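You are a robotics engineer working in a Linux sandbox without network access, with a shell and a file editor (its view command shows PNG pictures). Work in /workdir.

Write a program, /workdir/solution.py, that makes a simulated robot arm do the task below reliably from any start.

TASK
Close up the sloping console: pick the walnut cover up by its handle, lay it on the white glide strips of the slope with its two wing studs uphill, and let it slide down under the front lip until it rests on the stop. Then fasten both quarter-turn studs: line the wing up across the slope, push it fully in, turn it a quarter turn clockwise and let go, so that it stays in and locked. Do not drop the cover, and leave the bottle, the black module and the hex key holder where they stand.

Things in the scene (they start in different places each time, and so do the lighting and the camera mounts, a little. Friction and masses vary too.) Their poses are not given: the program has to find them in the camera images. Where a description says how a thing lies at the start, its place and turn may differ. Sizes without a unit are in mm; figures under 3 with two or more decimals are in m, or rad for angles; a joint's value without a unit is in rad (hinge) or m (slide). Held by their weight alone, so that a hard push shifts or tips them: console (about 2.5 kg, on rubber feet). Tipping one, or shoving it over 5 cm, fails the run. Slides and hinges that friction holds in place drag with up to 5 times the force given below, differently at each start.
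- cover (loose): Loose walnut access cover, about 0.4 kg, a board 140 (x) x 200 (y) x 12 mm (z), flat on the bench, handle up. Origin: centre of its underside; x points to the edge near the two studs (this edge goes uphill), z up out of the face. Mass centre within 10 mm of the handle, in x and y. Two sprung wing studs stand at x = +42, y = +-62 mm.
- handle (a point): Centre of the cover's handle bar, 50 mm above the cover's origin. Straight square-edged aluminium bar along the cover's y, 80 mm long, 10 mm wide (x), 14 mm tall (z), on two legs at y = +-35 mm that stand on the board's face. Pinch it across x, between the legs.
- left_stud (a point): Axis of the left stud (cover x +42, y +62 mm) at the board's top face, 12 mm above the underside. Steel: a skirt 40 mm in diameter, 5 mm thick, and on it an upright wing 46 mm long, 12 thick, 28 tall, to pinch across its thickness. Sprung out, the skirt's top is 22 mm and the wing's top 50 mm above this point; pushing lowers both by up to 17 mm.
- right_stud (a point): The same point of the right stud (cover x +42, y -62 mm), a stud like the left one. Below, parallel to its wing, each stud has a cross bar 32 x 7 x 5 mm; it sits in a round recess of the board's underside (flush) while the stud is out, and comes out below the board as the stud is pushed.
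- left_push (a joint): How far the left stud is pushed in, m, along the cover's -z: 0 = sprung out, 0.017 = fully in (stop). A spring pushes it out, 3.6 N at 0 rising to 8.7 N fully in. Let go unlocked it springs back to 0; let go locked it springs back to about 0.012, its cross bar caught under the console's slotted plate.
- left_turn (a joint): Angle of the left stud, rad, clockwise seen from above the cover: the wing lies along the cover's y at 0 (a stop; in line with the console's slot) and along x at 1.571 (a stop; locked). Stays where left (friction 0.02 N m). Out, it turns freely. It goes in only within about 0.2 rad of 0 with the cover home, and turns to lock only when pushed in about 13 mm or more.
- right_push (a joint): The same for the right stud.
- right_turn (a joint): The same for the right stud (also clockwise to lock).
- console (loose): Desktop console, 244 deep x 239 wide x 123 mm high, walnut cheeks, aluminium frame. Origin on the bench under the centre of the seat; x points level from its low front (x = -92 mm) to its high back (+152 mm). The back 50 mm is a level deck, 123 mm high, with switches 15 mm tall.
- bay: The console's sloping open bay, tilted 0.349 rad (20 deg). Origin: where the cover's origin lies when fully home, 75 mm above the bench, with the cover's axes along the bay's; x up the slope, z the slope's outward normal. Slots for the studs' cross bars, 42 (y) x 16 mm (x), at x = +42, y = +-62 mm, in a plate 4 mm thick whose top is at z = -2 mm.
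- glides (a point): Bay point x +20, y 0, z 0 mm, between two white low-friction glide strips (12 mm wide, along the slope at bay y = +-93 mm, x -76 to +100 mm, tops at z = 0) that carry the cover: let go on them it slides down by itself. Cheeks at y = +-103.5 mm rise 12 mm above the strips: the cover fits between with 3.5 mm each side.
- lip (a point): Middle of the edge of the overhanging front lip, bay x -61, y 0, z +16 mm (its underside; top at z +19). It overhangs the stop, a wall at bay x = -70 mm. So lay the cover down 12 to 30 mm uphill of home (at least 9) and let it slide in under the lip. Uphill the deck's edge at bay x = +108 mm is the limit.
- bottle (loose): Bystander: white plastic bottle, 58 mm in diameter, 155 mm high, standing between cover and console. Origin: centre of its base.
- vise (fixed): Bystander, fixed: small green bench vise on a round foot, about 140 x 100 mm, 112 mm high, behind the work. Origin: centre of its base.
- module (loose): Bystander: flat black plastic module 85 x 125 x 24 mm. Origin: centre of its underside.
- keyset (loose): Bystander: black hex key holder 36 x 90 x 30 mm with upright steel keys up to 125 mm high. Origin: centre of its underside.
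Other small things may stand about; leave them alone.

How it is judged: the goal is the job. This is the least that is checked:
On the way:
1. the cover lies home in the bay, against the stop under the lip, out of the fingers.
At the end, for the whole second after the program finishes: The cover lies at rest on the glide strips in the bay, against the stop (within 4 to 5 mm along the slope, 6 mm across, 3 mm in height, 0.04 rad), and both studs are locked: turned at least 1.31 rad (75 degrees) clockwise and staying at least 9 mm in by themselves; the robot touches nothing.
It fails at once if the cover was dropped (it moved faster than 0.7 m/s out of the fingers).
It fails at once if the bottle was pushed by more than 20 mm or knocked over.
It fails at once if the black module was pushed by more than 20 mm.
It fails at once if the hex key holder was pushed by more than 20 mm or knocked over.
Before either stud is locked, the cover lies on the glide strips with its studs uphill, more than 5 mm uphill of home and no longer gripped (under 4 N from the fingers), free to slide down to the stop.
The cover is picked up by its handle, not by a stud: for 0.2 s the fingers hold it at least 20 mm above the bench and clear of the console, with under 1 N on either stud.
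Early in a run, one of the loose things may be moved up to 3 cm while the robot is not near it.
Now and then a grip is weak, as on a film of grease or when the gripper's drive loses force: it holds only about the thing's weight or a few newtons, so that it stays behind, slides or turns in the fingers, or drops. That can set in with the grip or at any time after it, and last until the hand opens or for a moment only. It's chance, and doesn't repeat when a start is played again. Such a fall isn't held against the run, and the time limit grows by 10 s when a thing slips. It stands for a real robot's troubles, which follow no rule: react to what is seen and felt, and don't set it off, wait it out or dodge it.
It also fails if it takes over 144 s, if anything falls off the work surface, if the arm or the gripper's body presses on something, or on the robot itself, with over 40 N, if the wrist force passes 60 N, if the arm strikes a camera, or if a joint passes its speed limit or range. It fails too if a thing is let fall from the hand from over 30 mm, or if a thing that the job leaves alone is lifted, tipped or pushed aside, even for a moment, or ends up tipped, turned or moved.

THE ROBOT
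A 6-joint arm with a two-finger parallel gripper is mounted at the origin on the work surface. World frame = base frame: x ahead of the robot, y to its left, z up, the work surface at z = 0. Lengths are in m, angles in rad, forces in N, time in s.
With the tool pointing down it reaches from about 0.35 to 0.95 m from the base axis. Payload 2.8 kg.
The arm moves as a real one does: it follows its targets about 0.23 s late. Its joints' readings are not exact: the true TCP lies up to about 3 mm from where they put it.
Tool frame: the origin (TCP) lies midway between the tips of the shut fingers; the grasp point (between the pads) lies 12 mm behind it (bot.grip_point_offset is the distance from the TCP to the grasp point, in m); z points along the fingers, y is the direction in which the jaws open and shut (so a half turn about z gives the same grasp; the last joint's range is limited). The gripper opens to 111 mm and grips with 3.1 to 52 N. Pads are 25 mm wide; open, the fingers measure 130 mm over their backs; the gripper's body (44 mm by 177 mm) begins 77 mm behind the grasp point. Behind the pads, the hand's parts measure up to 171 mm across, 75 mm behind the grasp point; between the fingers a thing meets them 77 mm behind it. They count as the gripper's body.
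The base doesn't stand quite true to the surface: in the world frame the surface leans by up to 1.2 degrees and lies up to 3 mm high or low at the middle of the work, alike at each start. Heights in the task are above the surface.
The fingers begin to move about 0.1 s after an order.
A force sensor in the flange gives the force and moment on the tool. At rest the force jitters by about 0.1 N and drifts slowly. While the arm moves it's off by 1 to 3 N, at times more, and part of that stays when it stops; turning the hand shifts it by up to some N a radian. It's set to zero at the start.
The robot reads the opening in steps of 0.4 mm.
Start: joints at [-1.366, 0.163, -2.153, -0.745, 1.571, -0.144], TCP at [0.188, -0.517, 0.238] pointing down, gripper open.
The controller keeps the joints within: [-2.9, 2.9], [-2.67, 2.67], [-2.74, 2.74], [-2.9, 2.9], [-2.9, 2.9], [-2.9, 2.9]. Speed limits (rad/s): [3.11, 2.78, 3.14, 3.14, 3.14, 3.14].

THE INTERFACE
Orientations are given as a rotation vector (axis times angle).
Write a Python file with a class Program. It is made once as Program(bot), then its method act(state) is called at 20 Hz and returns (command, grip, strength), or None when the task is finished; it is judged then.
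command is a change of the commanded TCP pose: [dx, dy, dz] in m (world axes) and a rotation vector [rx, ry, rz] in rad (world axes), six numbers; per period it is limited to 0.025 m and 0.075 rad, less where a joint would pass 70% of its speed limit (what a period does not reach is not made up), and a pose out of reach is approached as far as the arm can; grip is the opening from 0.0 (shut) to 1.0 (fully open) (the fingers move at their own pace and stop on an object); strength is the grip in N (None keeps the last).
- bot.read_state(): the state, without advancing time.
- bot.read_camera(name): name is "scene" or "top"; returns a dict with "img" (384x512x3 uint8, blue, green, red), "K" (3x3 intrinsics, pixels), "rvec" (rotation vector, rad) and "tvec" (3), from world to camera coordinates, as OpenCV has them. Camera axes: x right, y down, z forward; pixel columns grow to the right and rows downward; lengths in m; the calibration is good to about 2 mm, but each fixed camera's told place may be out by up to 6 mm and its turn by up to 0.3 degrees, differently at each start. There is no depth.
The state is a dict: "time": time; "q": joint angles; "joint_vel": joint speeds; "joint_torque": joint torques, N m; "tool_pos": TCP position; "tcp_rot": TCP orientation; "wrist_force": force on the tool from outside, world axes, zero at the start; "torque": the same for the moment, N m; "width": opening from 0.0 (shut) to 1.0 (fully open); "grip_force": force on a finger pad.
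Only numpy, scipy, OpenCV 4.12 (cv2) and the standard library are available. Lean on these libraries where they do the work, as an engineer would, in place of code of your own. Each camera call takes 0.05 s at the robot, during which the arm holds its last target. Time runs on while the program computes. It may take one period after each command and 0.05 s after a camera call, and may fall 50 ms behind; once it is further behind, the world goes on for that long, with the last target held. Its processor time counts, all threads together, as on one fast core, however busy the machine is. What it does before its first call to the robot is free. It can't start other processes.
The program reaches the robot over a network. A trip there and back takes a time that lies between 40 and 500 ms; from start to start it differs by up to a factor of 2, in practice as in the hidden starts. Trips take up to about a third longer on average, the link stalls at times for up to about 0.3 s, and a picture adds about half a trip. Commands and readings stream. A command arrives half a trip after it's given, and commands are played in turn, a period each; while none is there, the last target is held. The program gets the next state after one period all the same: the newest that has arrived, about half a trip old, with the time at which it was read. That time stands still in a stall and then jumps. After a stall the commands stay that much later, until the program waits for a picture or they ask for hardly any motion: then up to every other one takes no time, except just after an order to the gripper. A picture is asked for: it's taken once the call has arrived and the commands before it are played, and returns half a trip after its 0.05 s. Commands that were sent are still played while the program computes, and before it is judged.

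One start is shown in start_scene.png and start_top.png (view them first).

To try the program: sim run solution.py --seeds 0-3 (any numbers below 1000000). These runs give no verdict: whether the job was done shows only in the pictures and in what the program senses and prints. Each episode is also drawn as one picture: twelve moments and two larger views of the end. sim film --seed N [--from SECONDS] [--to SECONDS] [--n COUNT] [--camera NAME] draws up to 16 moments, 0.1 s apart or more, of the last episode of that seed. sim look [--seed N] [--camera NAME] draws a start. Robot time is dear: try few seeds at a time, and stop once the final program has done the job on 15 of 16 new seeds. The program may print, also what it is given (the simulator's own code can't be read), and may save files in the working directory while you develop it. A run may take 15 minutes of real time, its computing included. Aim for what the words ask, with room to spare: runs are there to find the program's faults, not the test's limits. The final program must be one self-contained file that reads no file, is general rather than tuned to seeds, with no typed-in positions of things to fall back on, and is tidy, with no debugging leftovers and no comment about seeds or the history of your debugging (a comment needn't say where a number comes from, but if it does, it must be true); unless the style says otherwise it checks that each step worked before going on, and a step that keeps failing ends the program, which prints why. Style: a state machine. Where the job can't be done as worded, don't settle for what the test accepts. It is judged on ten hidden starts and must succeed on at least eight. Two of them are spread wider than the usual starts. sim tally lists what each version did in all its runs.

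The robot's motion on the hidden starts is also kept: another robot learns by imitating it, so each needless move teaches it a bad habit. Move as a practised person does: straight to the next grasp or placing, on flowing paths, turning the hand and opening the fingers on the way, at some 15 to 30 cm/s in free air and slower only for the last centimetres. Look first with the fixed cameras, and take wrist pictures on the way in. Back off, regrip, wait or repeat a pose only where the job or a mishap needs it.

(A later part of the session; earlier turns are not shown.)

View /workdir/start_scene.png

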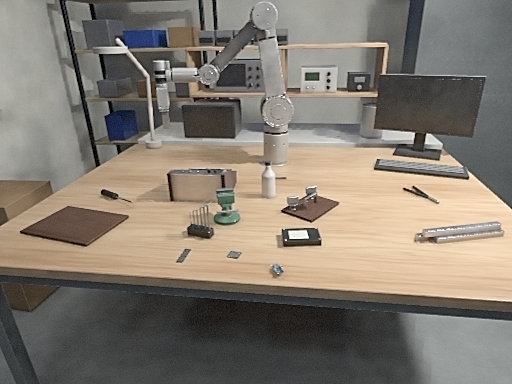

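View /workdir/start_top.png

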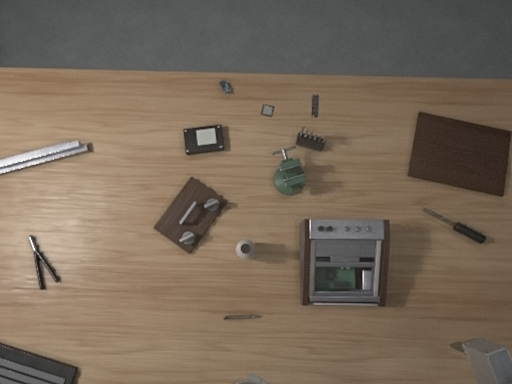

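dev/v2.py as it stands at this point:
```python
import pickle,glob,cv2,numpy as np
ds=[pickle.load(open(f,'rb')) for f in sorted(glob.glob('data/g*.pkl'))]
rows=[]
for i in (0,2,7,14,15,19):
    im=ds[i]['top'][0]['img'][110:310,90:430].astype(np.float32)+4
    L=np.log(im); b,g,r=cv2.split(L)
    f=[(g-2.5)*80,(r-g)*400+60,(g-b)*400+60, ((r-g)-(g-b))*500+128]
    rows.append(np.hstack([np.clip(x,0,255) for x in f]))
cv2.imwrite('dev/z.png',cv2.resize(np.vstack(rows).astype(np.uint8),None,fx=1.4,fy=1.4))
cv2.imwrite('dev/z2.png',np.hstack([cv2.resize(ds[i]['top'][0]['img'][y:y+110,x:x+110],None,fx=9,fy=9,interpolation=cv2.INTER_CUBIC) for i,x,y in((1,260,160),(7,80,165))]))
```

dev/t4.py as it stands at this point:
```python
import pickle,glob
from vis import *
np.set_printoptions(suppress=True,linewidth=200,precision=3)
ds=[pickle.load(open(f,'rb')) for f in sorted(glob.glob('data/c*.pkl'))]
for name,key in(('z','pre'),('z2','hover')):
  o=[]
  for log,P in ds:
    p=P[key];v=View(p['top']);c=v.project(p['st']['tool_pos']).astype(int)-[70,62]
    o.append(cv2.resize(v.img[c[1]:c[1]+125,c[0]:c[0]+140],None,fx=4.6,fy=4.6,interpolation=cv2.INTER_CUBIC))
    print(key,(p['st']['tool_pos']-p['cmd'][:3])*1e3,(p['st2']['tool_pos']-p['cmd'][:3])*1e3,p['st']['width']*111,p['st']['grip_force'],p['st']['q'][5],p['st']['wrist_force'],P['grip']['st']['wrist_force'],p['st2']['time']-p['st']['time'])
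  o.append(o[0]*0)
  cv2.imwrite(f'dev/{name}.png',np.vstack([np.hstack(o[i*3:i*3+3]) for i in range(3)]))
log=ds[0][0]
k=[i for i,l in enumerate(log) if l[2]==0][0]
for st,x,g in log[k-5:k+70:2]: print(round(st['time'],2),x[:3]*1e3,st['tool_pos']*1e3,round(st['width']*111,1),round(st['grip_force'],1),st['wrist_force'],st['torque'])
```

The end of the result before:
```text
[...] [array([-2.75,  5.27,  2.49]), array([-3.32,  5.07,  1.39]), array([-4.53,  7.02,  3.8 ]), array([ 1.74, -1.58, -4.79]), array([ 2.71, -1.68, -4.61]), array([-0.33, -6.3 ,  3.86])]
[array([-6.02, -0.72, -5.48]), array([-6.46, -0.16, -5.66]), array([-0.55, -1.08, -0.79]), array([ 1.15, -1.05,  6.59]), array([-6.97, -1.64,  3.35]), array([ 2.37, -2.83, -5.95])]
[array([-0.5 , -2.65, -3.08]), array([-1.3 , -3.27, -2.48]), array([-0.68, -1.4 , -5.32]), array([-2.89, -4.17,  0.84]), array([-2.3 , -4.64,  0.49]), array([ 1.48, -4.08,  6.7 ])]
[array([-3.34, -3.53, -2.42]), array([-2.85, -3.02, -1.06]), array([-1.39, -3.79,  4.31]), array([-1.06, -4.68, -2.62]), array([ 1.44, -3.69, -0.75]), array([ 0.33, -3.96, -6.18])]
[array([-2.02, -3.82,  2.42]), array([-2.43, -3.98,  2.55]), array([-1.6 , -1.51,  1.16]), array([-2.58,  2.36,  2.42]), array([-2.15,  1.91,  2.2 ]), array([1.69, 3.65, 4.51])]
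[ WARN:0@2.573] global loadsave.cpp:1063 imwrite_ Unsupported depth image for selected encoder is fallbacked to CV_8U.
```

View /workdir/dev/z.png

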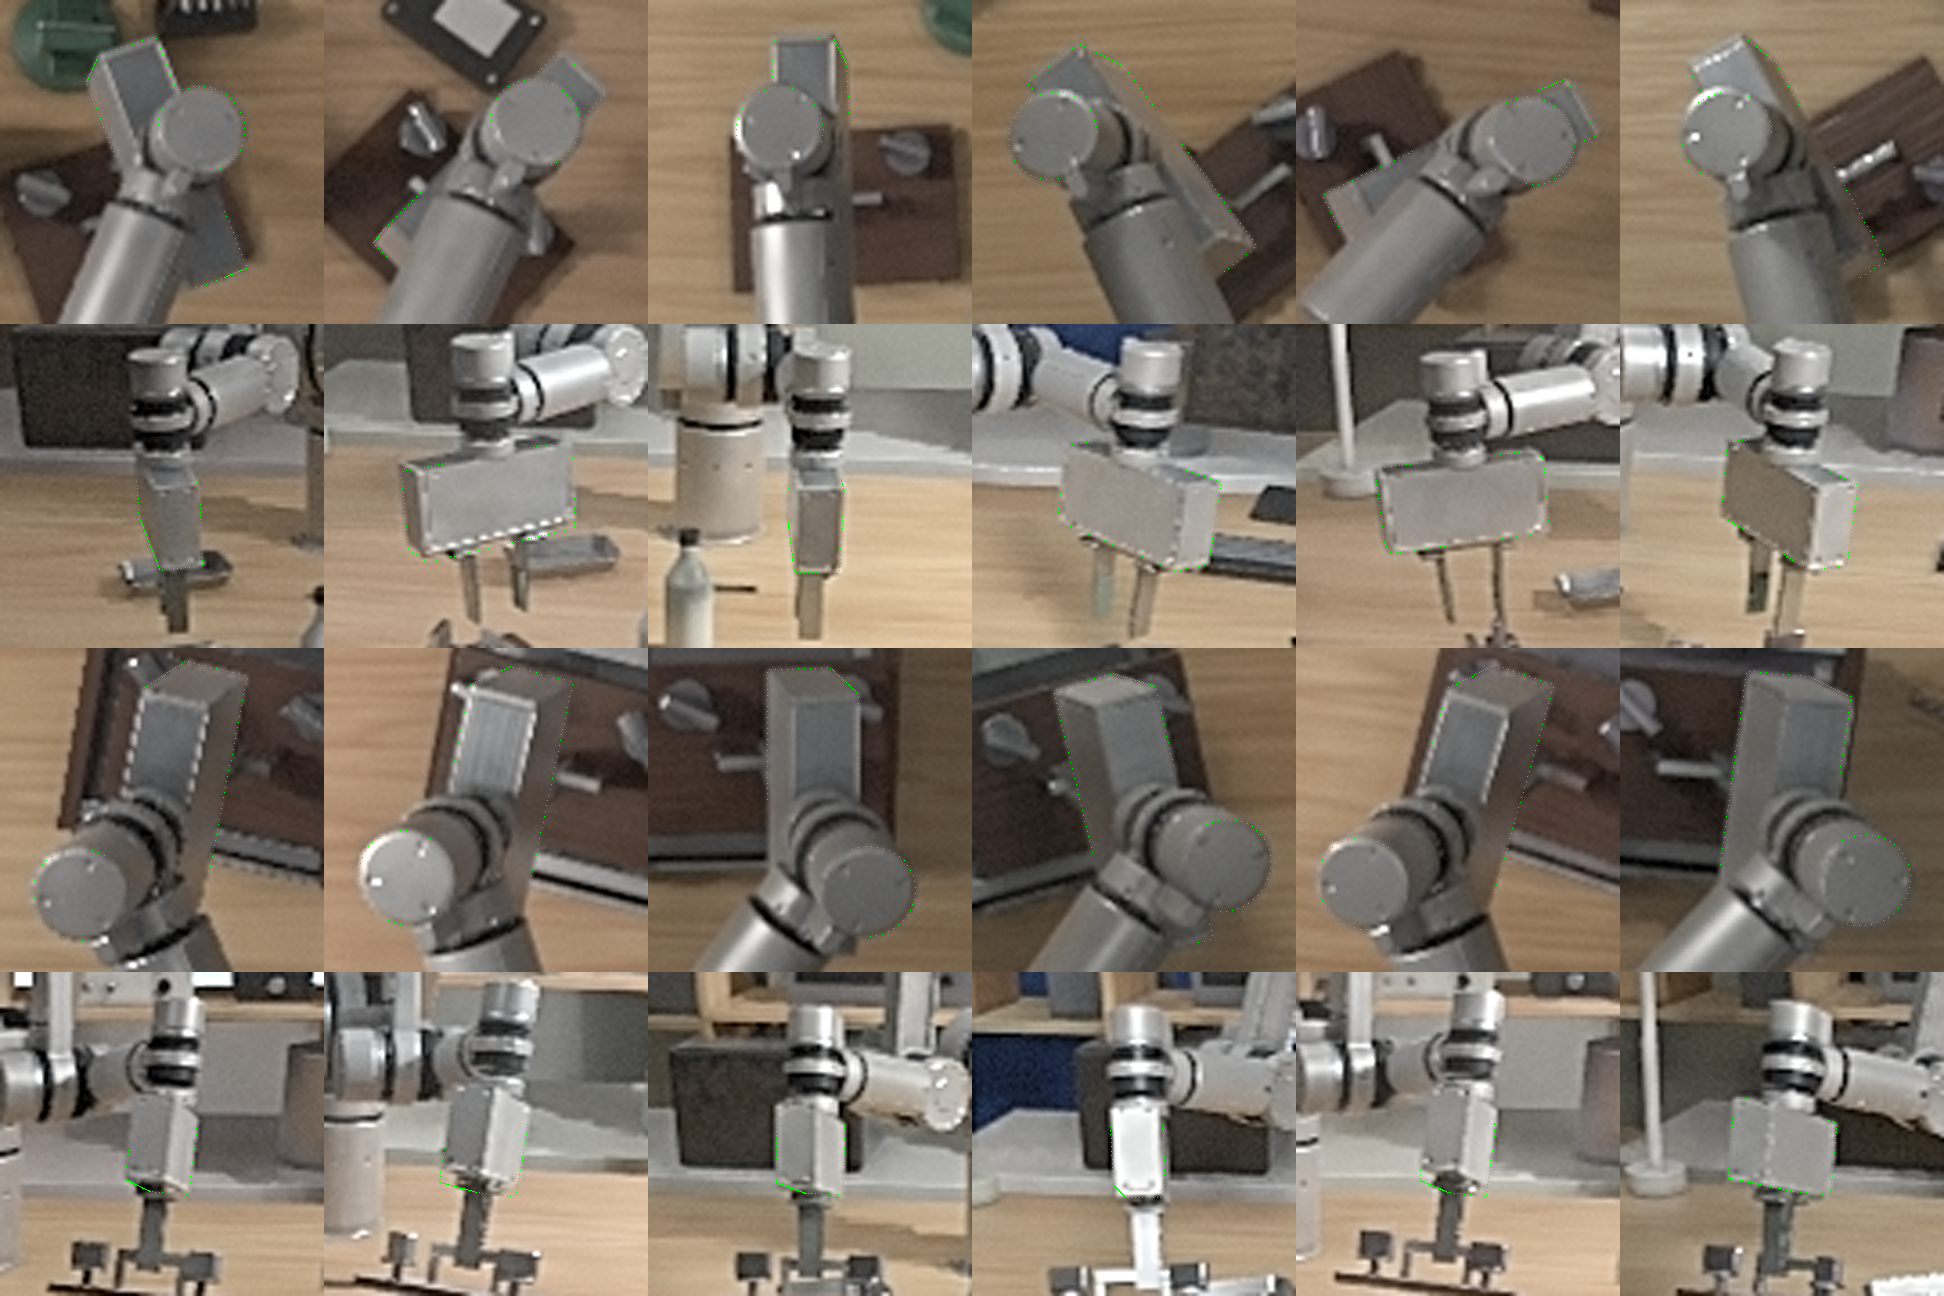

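```bash
cd /workdir; cat > dev/models.py <<'E'

# Rough plan views for the first search: (polygon, log brightness and colour ratios).
WOOD, WALNUT, METAL = (1.45, 0.24, 0.33), (1.2, 0.28, 0.12), (1.45, 0.0, 0.03)
CIRCUIT, HOLLOW = (1.2, -0.3, 0.15), (1.0, 0.1, 0.05)
COVER_PLAN = [(box(-70, 70, -100, 100, 0), WALNUT), (box(-5, 5, -40, 40, 0), METAL),
              (ring(STUD_X, STUD_Y, 20, 0), METAL), (ring(STUD_X, -STUD_Y, 20, 0), METAL)]
CONSOLE_PLAN = [(box(-92, 152, -120, 120, 0), WALNUT), (box(-88, 152, -103, 103, 0), METAL),
                (box(-45, 18, -83, 83, 0), HOLLOW), (box(-45, 18, -40, 83, 0), CIRCUIT),
                (box(32, 47, 41, 83, 0), HOLLOW), (box(32, 47, -83, -41, 0), HOLLOW)]


def search(view, drawing, height, yaws, low=(0.15, -0.7), high=(1.0, 0.7), step=7 * MM):
    """Best match of a plan drawing, `height` mm above the bench: its pose and its score."""
    plan = view.plan(BENCH @ at(z=height), low, high, step)
    centre = drawing[0][0].mean(axis=0)
    half = int(np.linalg.norm(drawing[0][0] - centre, axis=1).max() / step) + 1
    size, fine = 2 * half + 1, 3
    matches = []
    for yaw in yaws:
        template = np.full((size * fine, size * fine, 3), WOOD, np.float32)
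        for polygon, tone in drawing:
            pixels = (at(yaw=yaw)(polygon - centre)[:, :2] / step + half) * fine + 1
            cv2.fillConvexPoly(template, np.round(pixels * 16).astype(np.int32), tone, shift=4)
        template = cv2.resize(template, (size, size), interpolation=cv2.INTER_AREA)
        _, score, _, corner = cv2.minMaxLoc(cv2.matchTemplate(plan, template, cv2.TM_CCOEFF_NORMED))
        matches.append((score, yaw, corner))
    score, yaw, corner = max(matches)
    middle = np.add(low, (np.array(corner) + half) * step)
    return BENCH @ Pose((*middle, 0), (0, 0, yaw)) @ Pose(-centre), score


# The hand's outline, measured in pictures of it.
HAND_BODY, WRIST_CAP = box(-88, 88, -22, 22, 95, 179), ring(0, 0, 27.2, 294)
WRIST = [WRIST_CAP, ring(0, 0, 36, 179, 244)]
BALL = Rotation.create_group("I").apply([0.6, 0.8, 0])


def arm_solids(state, hand):
    """Convex hulls round the links, the nearest to the hand first."""
    shoulder, elbow, fourth, wrist = arm_joints(state["q"]) + hand.p - state["tool_pos"]
    knuckle = wrist + 0.14 * (fourth - wrist)
    return [np.vstack([fourth + 0.036 * BALL, knuckle + 0.036 * BALL]),
            np.vstack([elbow + 0.11 * BALL, fourth + 0.085 * BALL]),
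            np.vstack([elbow + 0.11 * BALL, shoulder + 0.11 * BALL])]


def arm_mask(view, state, hand):
    """The pixels that the robot hides."""
    jaw = state["width"] * FULL_OPENING / 2
    fingers = [box(side * jaw, side * (jaw + 10), -13, 13, 0, 95) for side in (1, -1)]
    return view.shade(arm_solids(state, hand) + [hand(s) for s in [HAND_BODY, *WRIST, *fingers]], 2)


def fit_hand(view, state, guess, span):
    """Where the camera shows the hand, starting from a guess good to `span` mm."""
    links = arm_solids(state, guess)
    edges = np.vstack([outline(view, guess, HAND_BODY, ANY, view.shade(links + [guess(s) for s in WRIST])),
                       outline(view, guess, WRIST_CAP, ANY, view.shade(links))])
    nothing = view.shade([])
    return refine(view, align(view, guess, edges, nothing, span), edges, nothing, SLIDE, (2, 1.5, 1.5))


def wing_frame(side, angle):
    """A stud (side +1 left, -1 right) turned clockwise by `angle`, in the cover's frame."""
    return at(STUD_X, side * STUD_Y, yaw=-angle)


def cover_edges(view, pose, wings):
    """The board's silhouette, the top of the handle and the rims of the studs' skirts."""
    blades = view.shade([(pose @ wing_frame(side, angle))(box(-6, 6, -23, 23, 34, WING_TOP))
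                         for side, angle in wings.items()])
    skirts = [ring(STUD_X, side * STUD_Y, 20, 33) for side in wings]
    studs = blades | view.shade([pose(s) for s in skirts])
    return np.vstack([outline(view, pose, box(-70, 70, -100, 100, 0, 12), DARK, studs),
                      outline(view, pose, box(-5, 5, -40, 40, 57), BRIGHT),
                      *[outline(view, pose, s, ANY, blades) for s in skirts]])


def wing_angle(view, cover, side, depth=0):
    """The angle at which a wing's top face shows best, with the stud `depth` mm in."""
    angles = np.arange(-0.1, 1.75, 0.05)
    top, scores = box(-6, 6, -23, 23, WING_TOP - depth), []
    sides = np.vstack([line(top[1], top[2], ANY, 2 * MM), line(top[3], top[0], ANY, 2 * MM)])
    for angle in angles:
        uv, _, normal = edge_pixels(view, cover @ wing_frame(side, angle), sides)
        across = uv[:, None] + normal[:, None] * np.arange(-2, 2.1, 0.5)[:, None]
        change = np.diff(view.colour(across)[..., 0], axis=1).reshape(2, len(uv) // 2, -1)
        scores.append(abs(change.mean(axis=1)).sum())
    return np.clip(angles[np.argmax(scores)], 0, np.pi / 2)


def console_edges():
    """Edges of the deck, which always shows, and of the slots and the opening in the bay."""
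    def mm(*point):
        return np.array(point) * MM
    deck = [line(mm(102, y, 123), mm(150, y, 123), looks) for y, looks in ((103.5, DARK), (-103.5, BRIGHT))]
    deck += [line(mm(x, -100, 123), mm(x, 100, 123), ANY) for x in (98, 152)]
    slots = [BAY(box(34, 50, y - 21, y + 21, -2)) for y in (STUD_Y, -STUD_Y)]
    bay = [line(a, b, DARK) for slot in slots for a, b in zip(slot, np.roll(slot, -1, axis=0))]
    bay += [line(BAY(mm(19, -80, -2)), BAY(mm(19, 80, -2)), DARK),
            line(BAY(mm(-76, -100, 19)), BAY(mm(-76, 100, 19)), DARK)]
    return np.vstack(deck), np.vstack(bay)


DECK_EDGES, BAY_EDGES = console_edges()
CONSOLE_EDGES = np.vstack([DECK_EDGES, BAY_EDGES])
E
cat > dev/t5.py <<'E'
import pickle,glob,time
exec(open('dev/head.py').read()+open('dev/models.py').read())
np.set_printoptions(suppress=True,linewidth=200,precision=1,floatmode='fixed')
def rel(a,b):
    d=a.inv()@b; return np.r_[d.p[:2]*1e3,np.degrees(wrap(2*d.yaw)/2)]
def draw(v,items,c,r=62,z=5):
    c=v.project(c).astype(int)-r; im=cv2.resize(v.bgr[c[1]:c[1]+2*r,c[0]:c[0]+2*r],None,fx=z,fy=z,interpolation=cv2.INTER_CUBIC)
    for p,e,m in items:
        uv=v.project(p(e[:,:3]))
        for a in uv[~inside(m,uv)]: cv2.circle(im,tuple(((a-c+.5)*z).astype(int)),1,(0,255,0))
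    return np.clip(im,0,255).astype(np.uint8)
if __name__=='__main__':
  ds=[pickle.load(open(f,'rb')) for f in sorted(glob.glob('data/g*.pkl'))]
  R=[];W=[];O=[]
  for d in ds:
    v=View(d['top'][0]);z=v.shade([])
    k,s=search(v,CONSOLE_PLAN,90,np.radians(np.arange(-60,61,6)));k=align(v,k,CONSOLE_EDGES,z,12,(-.05,0,.05));k,q=refine(v,k,CONSOLE_EDGES,z)
    uv,al,n=edge_pixels(v,k,CONSOLE_EDGES);off,w=find_edges(v,uv,al,n,CONSOLE_EDGES[:,6],2)
    cuts=np.cumsum([12,12,50,50,4,10,4,10,4,10,4,10,40])
    R.append([np.median(x)*2.9 for x in np.split(off,cuts)])
    c,s2=search(v,COVER_PLAN,20,np.radians(np.arange(0,360,10)));wg={1:.4,-1:.4}
    c=align(v,c,cover_edges(v,c,wg),z,10,(-.06,0,.06));c,q2=refine(v,c,cover_edges(v,c,wg),z)
    wg={s:wing_angle(v,c,s) for s in wg};e=cover_edges(v,c,wg)
    print('%.2f %.2f %.2f %.2f'%(s,q,s2,q2),rel(k,refine(v,k,DECK_EDGES,z)[0]),[rel(c,refine(v,c,e[e[:,6]==t],z)[0]) for t in(DARK,BRIGHT,ANY)],np.array(list(wg.values())))
    W.append(draw(v,[(c@wing_frame(s,a),outline(v,c,box(-6,6,-23,23,62),0),z) for s,a in wg.items()],c([0,0,.04]),40,5))
  print(np.mean(R,0),np.std(R,0),sep='\n')
  cv2.imwrite('dev/z.png',np.vstack([np.hstack(W[i*5:i*5+5]) for i in range(4)]))
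  for f in sorted(glob.glob('data/c*.pkl')):
    P=pickle.load(open(f,'rb'))[1];v=View(P['start']['top']);z=v.shade([])
    c0,k0=[Pose(P['plan'][k][0],R=P['plan'][k][1]) for k in'ck'];wg={s:wing_angle(v,c0,s) for s in(1,-1)}
    c0=refine(v,c0,cover_edges(v,c0,wg),z)[0];k0=refine(v,k0,CONSOLE_EDGES,z)[0];s=''
    for key in('pre','grip','hover'):
        t=time.process_time();v=View(P[key]['top']);st=P[key]['st'];h,q=fit_hand(v,st,hand_of(st),15);m=arm_mask(v,st,h)
        c=c0 if key=='pre' else h@at(z=-35.7,yaw=P['plan']['flip'])
        e=cover_edges(v,c,wg);c=align(v,c,e,m,12);c,q2=refine(v,c,e,m)
        E=DECK_EDGES if key=='hover' else CONSOLE_EDGES
        k,q3=refine(v,align(v,k0,E,m,10),E,m)
        s+='%s %.2f %.2f %s %.2f %s| '%(key,q,q2,rel(h,c),q3,rel(k0,k))+(str(rel(c0,c)) if key=='pre' else '')
        if key=='hover': O.append(draw(v,[(c,e,m),(k,E,m)],c([.04,0,0])))
    print(s,round(time.process_time()-t,3))
  cv2.imwrite('dev/z2.png',np.vstack([np.hstack((O+O)[i*3:i*3+3]) for i in range(3)]))
E
python3 dev/t5.py
```

View /workdir/dev/z.png

View /workdir/dev/z2.png

```text
0.78 0.95 0.83 0.96 [-0.6  1.0 -0.3] [array([-0.3,  0.1,  0.1]), array([ 0.3, -1.1,  0.2]), array([ 0.5, -0.4, -0.3])] [0.6 0.3]
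0.82 0.90 0.82 0.92 [-0.2  0.2 -0.0] [array([-0.1, -0.2, -0.0]), array([0.1, 1.6, 0.3]), array([0.7, 1.4, 0.1])] [0.5 0.3]
0.73 0.91 0.79 0.94 [-0.5 -1.6  0.6] [array([ 0.3, -0.2,  0.0]), array([-0.4,  0.5,  0.1]), array([ 0.0,  0.0, -0.0])] [0.3 0.8]
0.83 0.95 0.85 0.80 [-0.1 -0.3  0.2] [array([-0.1, -0.2, -0.1]), array([-0.0,  1.5,  0.5]), array([0.1, 0.2, 0.1])] [0.8 0.5]
0.79 0.94 0.77 0.95 [-0.9  0.6 -0.1] [array([ 0.3,  0.1, -0.0]), array([-1.2, -0.7,  1.2]), array([-0.2, -0.6,  0.1])] [0.7 0.1]
0.81 0.94 0.88 0.84 [-1.0 -0.3  0.1] [array([-0.6,  0.1, -0.1]), array([ 0.6, -0.9,  0.2]), array([0.0, 0.0, 0.0])] [0.3 0.3]
0.77 0.94 0.81 0.85 [-0.6 -0.1 -0.0] [array([ 0.2, -0.1, -0.0]), array([-0.2,  0.5,  0.6]), array([-0.1,  0.4,  0.0])] [0.4 0.3]
0.69 0.91 0.85 0.69 [ 0.4  0.2 -0.3] [array([ 0.4, -0.3,  0.0]), array([-0.6,  0.7,  0.3]), array([-0.1,  0.7, -0.1])] [0.5 0.1]
0.81 1.00 0.77 0.94 [-0.5  0.7 -0.1] [array([ 0.6, -0.0, -0.0]), array([-0.7,  0.2,  0.6]), array([ 0.1,  0.7, -0.2])] [0.8 0.6]
0.80 0.94 0.88 0.96 [-0.3 -0.2  0.0] [array([0.4, 0.0, 0.0]), array([-0.6, -0.1, -0.5]), array([0.0, 0.0, 0.0])] [0.2 0.2]
0.77 0.91 0.79 0.98 [-0.4 -0.1  0.0] [array([ 0.5, -0.0,  0.0]), array([-0.8, -0.1,  0.1]), array([0.0, 0.0, 0.0])] [0.1 0.3]
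0.77 0.92 0.87 0.99 [-0.2 -0.9  0.4] [array([-0.0,  0.2, -0.0]), array([-0.1, -1.5,  0.5]), array([0.0, 0.0, 0.0])] [0.5 0.2]
0.84 0.96 0.79 0.97 [-0.5  0.6 -0.1] [array([ 0.1, -0.0, -0.1]), array([-0.3,  0.8,  0.5]), array([-0.0, -0.3,  0.4])] [0.8 0.0]
0.83 0.95 0.83 0.70 [-0.7  0.2 -0.0] [array([ 0.4,  0.3, -0.1]), array([-0.8, -0.5,  0.4]), array([-0.6, -1.2,  0.4])] [0.8 0.5]
0.81 0.94 0.77 0.85 [-0.2  0.2 -0.1] [array([ 0.2,  0.1, -0.0]), array([-0.3, -0.8,  0.3]), array([-0.2, -0.5,  0.1])] [0.0 0.1]
0.80 0.93 0.82 0.98 [-0.2  0.2 -0.1] [array([ 0.5, -0.0,  0.0]), array([-0.7,  0.1,  0.0]), array([-0.2,  0.1, -0.0])] [0.6 0.2]
0.80 0.92 0.86 0.80 [-0.8 -1.4  0.5] [array([-0.6, -0.1,  0.0]), array([ 0.8,  0.4, -0.0]), array([ 0.2,  0.9, -0.2])] [0.6 0.3]
0.83 0.96 0.76 0.90 [-0.3  0.4  0.0] [array([ 0.2, -0.1,  0.0]), array([-0.4,  0.9,  0.4]), array([0.0, 0.0, 0.0])] [0.3 0.6]
0.84 0.93 0.80 0.96 [-0.8  0.6 -0.1] [array([-0.1, -0.1, -0.0]), array([0.4, 1.6, 0.1]), array([-0.4,  0.1,  0.0])] [0.1 0.2]
0.85 0.91 0.78 0.73 [-1.3  0.2 -0.1] [array([-0.5, -0.2,  0.1]), array([0.4, 0.1, 0.2]), array([-0.2,  0.7, -0.2])] [0.4 0.3]
[ 0.3 -0.1  0.2  0.6  0.7  0.1 -0.3  1.6 -0.6  0.1  0.4  1.5 -1.1  0.2]
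[0.7 0.5 0.6 0.6 0.6 0.3 1.0 0.6 1.1 0.2 0.4 0.6 0.3 0.3]
pre 0.85 0.88 [ 6.5 -3.7  0.0] 0.74 [ 3.8 14.8 -0.1]| [-0.1 -0.5 -0.1]grip 0.86 0.81 [-0.2 -3.2 -0.2] 0.76 [ 3.7 14.2 -0.1]| hover 0.87 0.59 [ 3.4 10.0 -0.4] 0.78 [3.4 1.9 0.0]|  0.022
pre 0.95 0.96 [-4.1 -2.6 -0.1] 0.92 [ 0.0 -0.0  0.0]| [-0.2 -0.0 -0.3]grip 0.91 0.89 [-0.3 -2.6 -0.4] 0.92 [-0.0 -0.0  0.0]| hover 0.62 0.48 [14.9  2.8  0.7] 0.99 [-0.8 -1.2  0.4]|  0.022
pre 0.58 0.93 [0.3 5.4 0.0] 0.88 [-0.1 -0.1 -0.1]| [ 0.0 -0.1 -0.1]grip 0.52 0.95 [ 1.3  4.7 -0.1] 0.90 [-0.2 -0.4  0.2]| hover 0.88 0.70 [-1.6  4.3 -0.2] 0.98 [-0.4  0.1  0.0]|  0.019
pre 0.81 0.39 [ -0.8 -14.9   0.3] 0.95 [-0.0 -0.0  0.0]| [ 1.5 -9.4  0.5]grip 0.83 0.97 [ -1.4 -15.6  -0.1] 0.95 [-0.0  0.0 -0.0]| hover 0.82 0.71 [ -1.5 -13.2  -1.9] 0.97 [-0.8  1.1 -0.3]|  0.02
pre 0.84 0.85 [-3.2 -6.0 -0.2] 0.93 [ 0.0 -0.0  0.0]| [ 0.2 -0.2 -0.1]grip 0.87 0.83 [-1.1 -6.0 -0.6] 0.94 [0.0 0.0 0.0]| hover 0.69 0.49 [-1.9  4.8  0.0] 0.98 [-1.0 -0.4  0.1]|  0.023
pre 0.72 0.54 [-12.6   4.5  -1.0] 0.93 [-0.0  0.0 -0.0]| [-10.4   7.7  -0.9]grip 0.70 0.93 [ 0.7 18.1 -0.3] 0.93 [-0.0 -0.1  0.0]| hover 0.78 0.78 [-2.3 13.6  0.5] 1.00 [-1.1  0.4 -0.0]|  0.02
pre 0.88 0.62 [1.7 4.2 0.2] 0.90 [-0.0  0.0 -0.0]| [ 0.4 -0.2  0.2]grip 0.94 0.66 [1.2 2.9 0.0] 0.91 [0.0 0.0 0.0]| hover 0.75 0.89 [-0.9  3.9  0.3] 0.88 [-1.1 -0.0 -0.2]|  0.02
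pre 0.91 0.77 [-1.0  2.5  0.3] 0.24 [-9.3 11.6 -0.1]| [-0.2 -0.5  0.3]grip 0.89 0.83 [0.1 4.7 0.0] 0.23 [-8.9 11.9 -0.2]| hover 0.63 0.70 [1.1 2.9 0.7] 0.36 [ 2.4 18.2 -3.1]|  0.021
```

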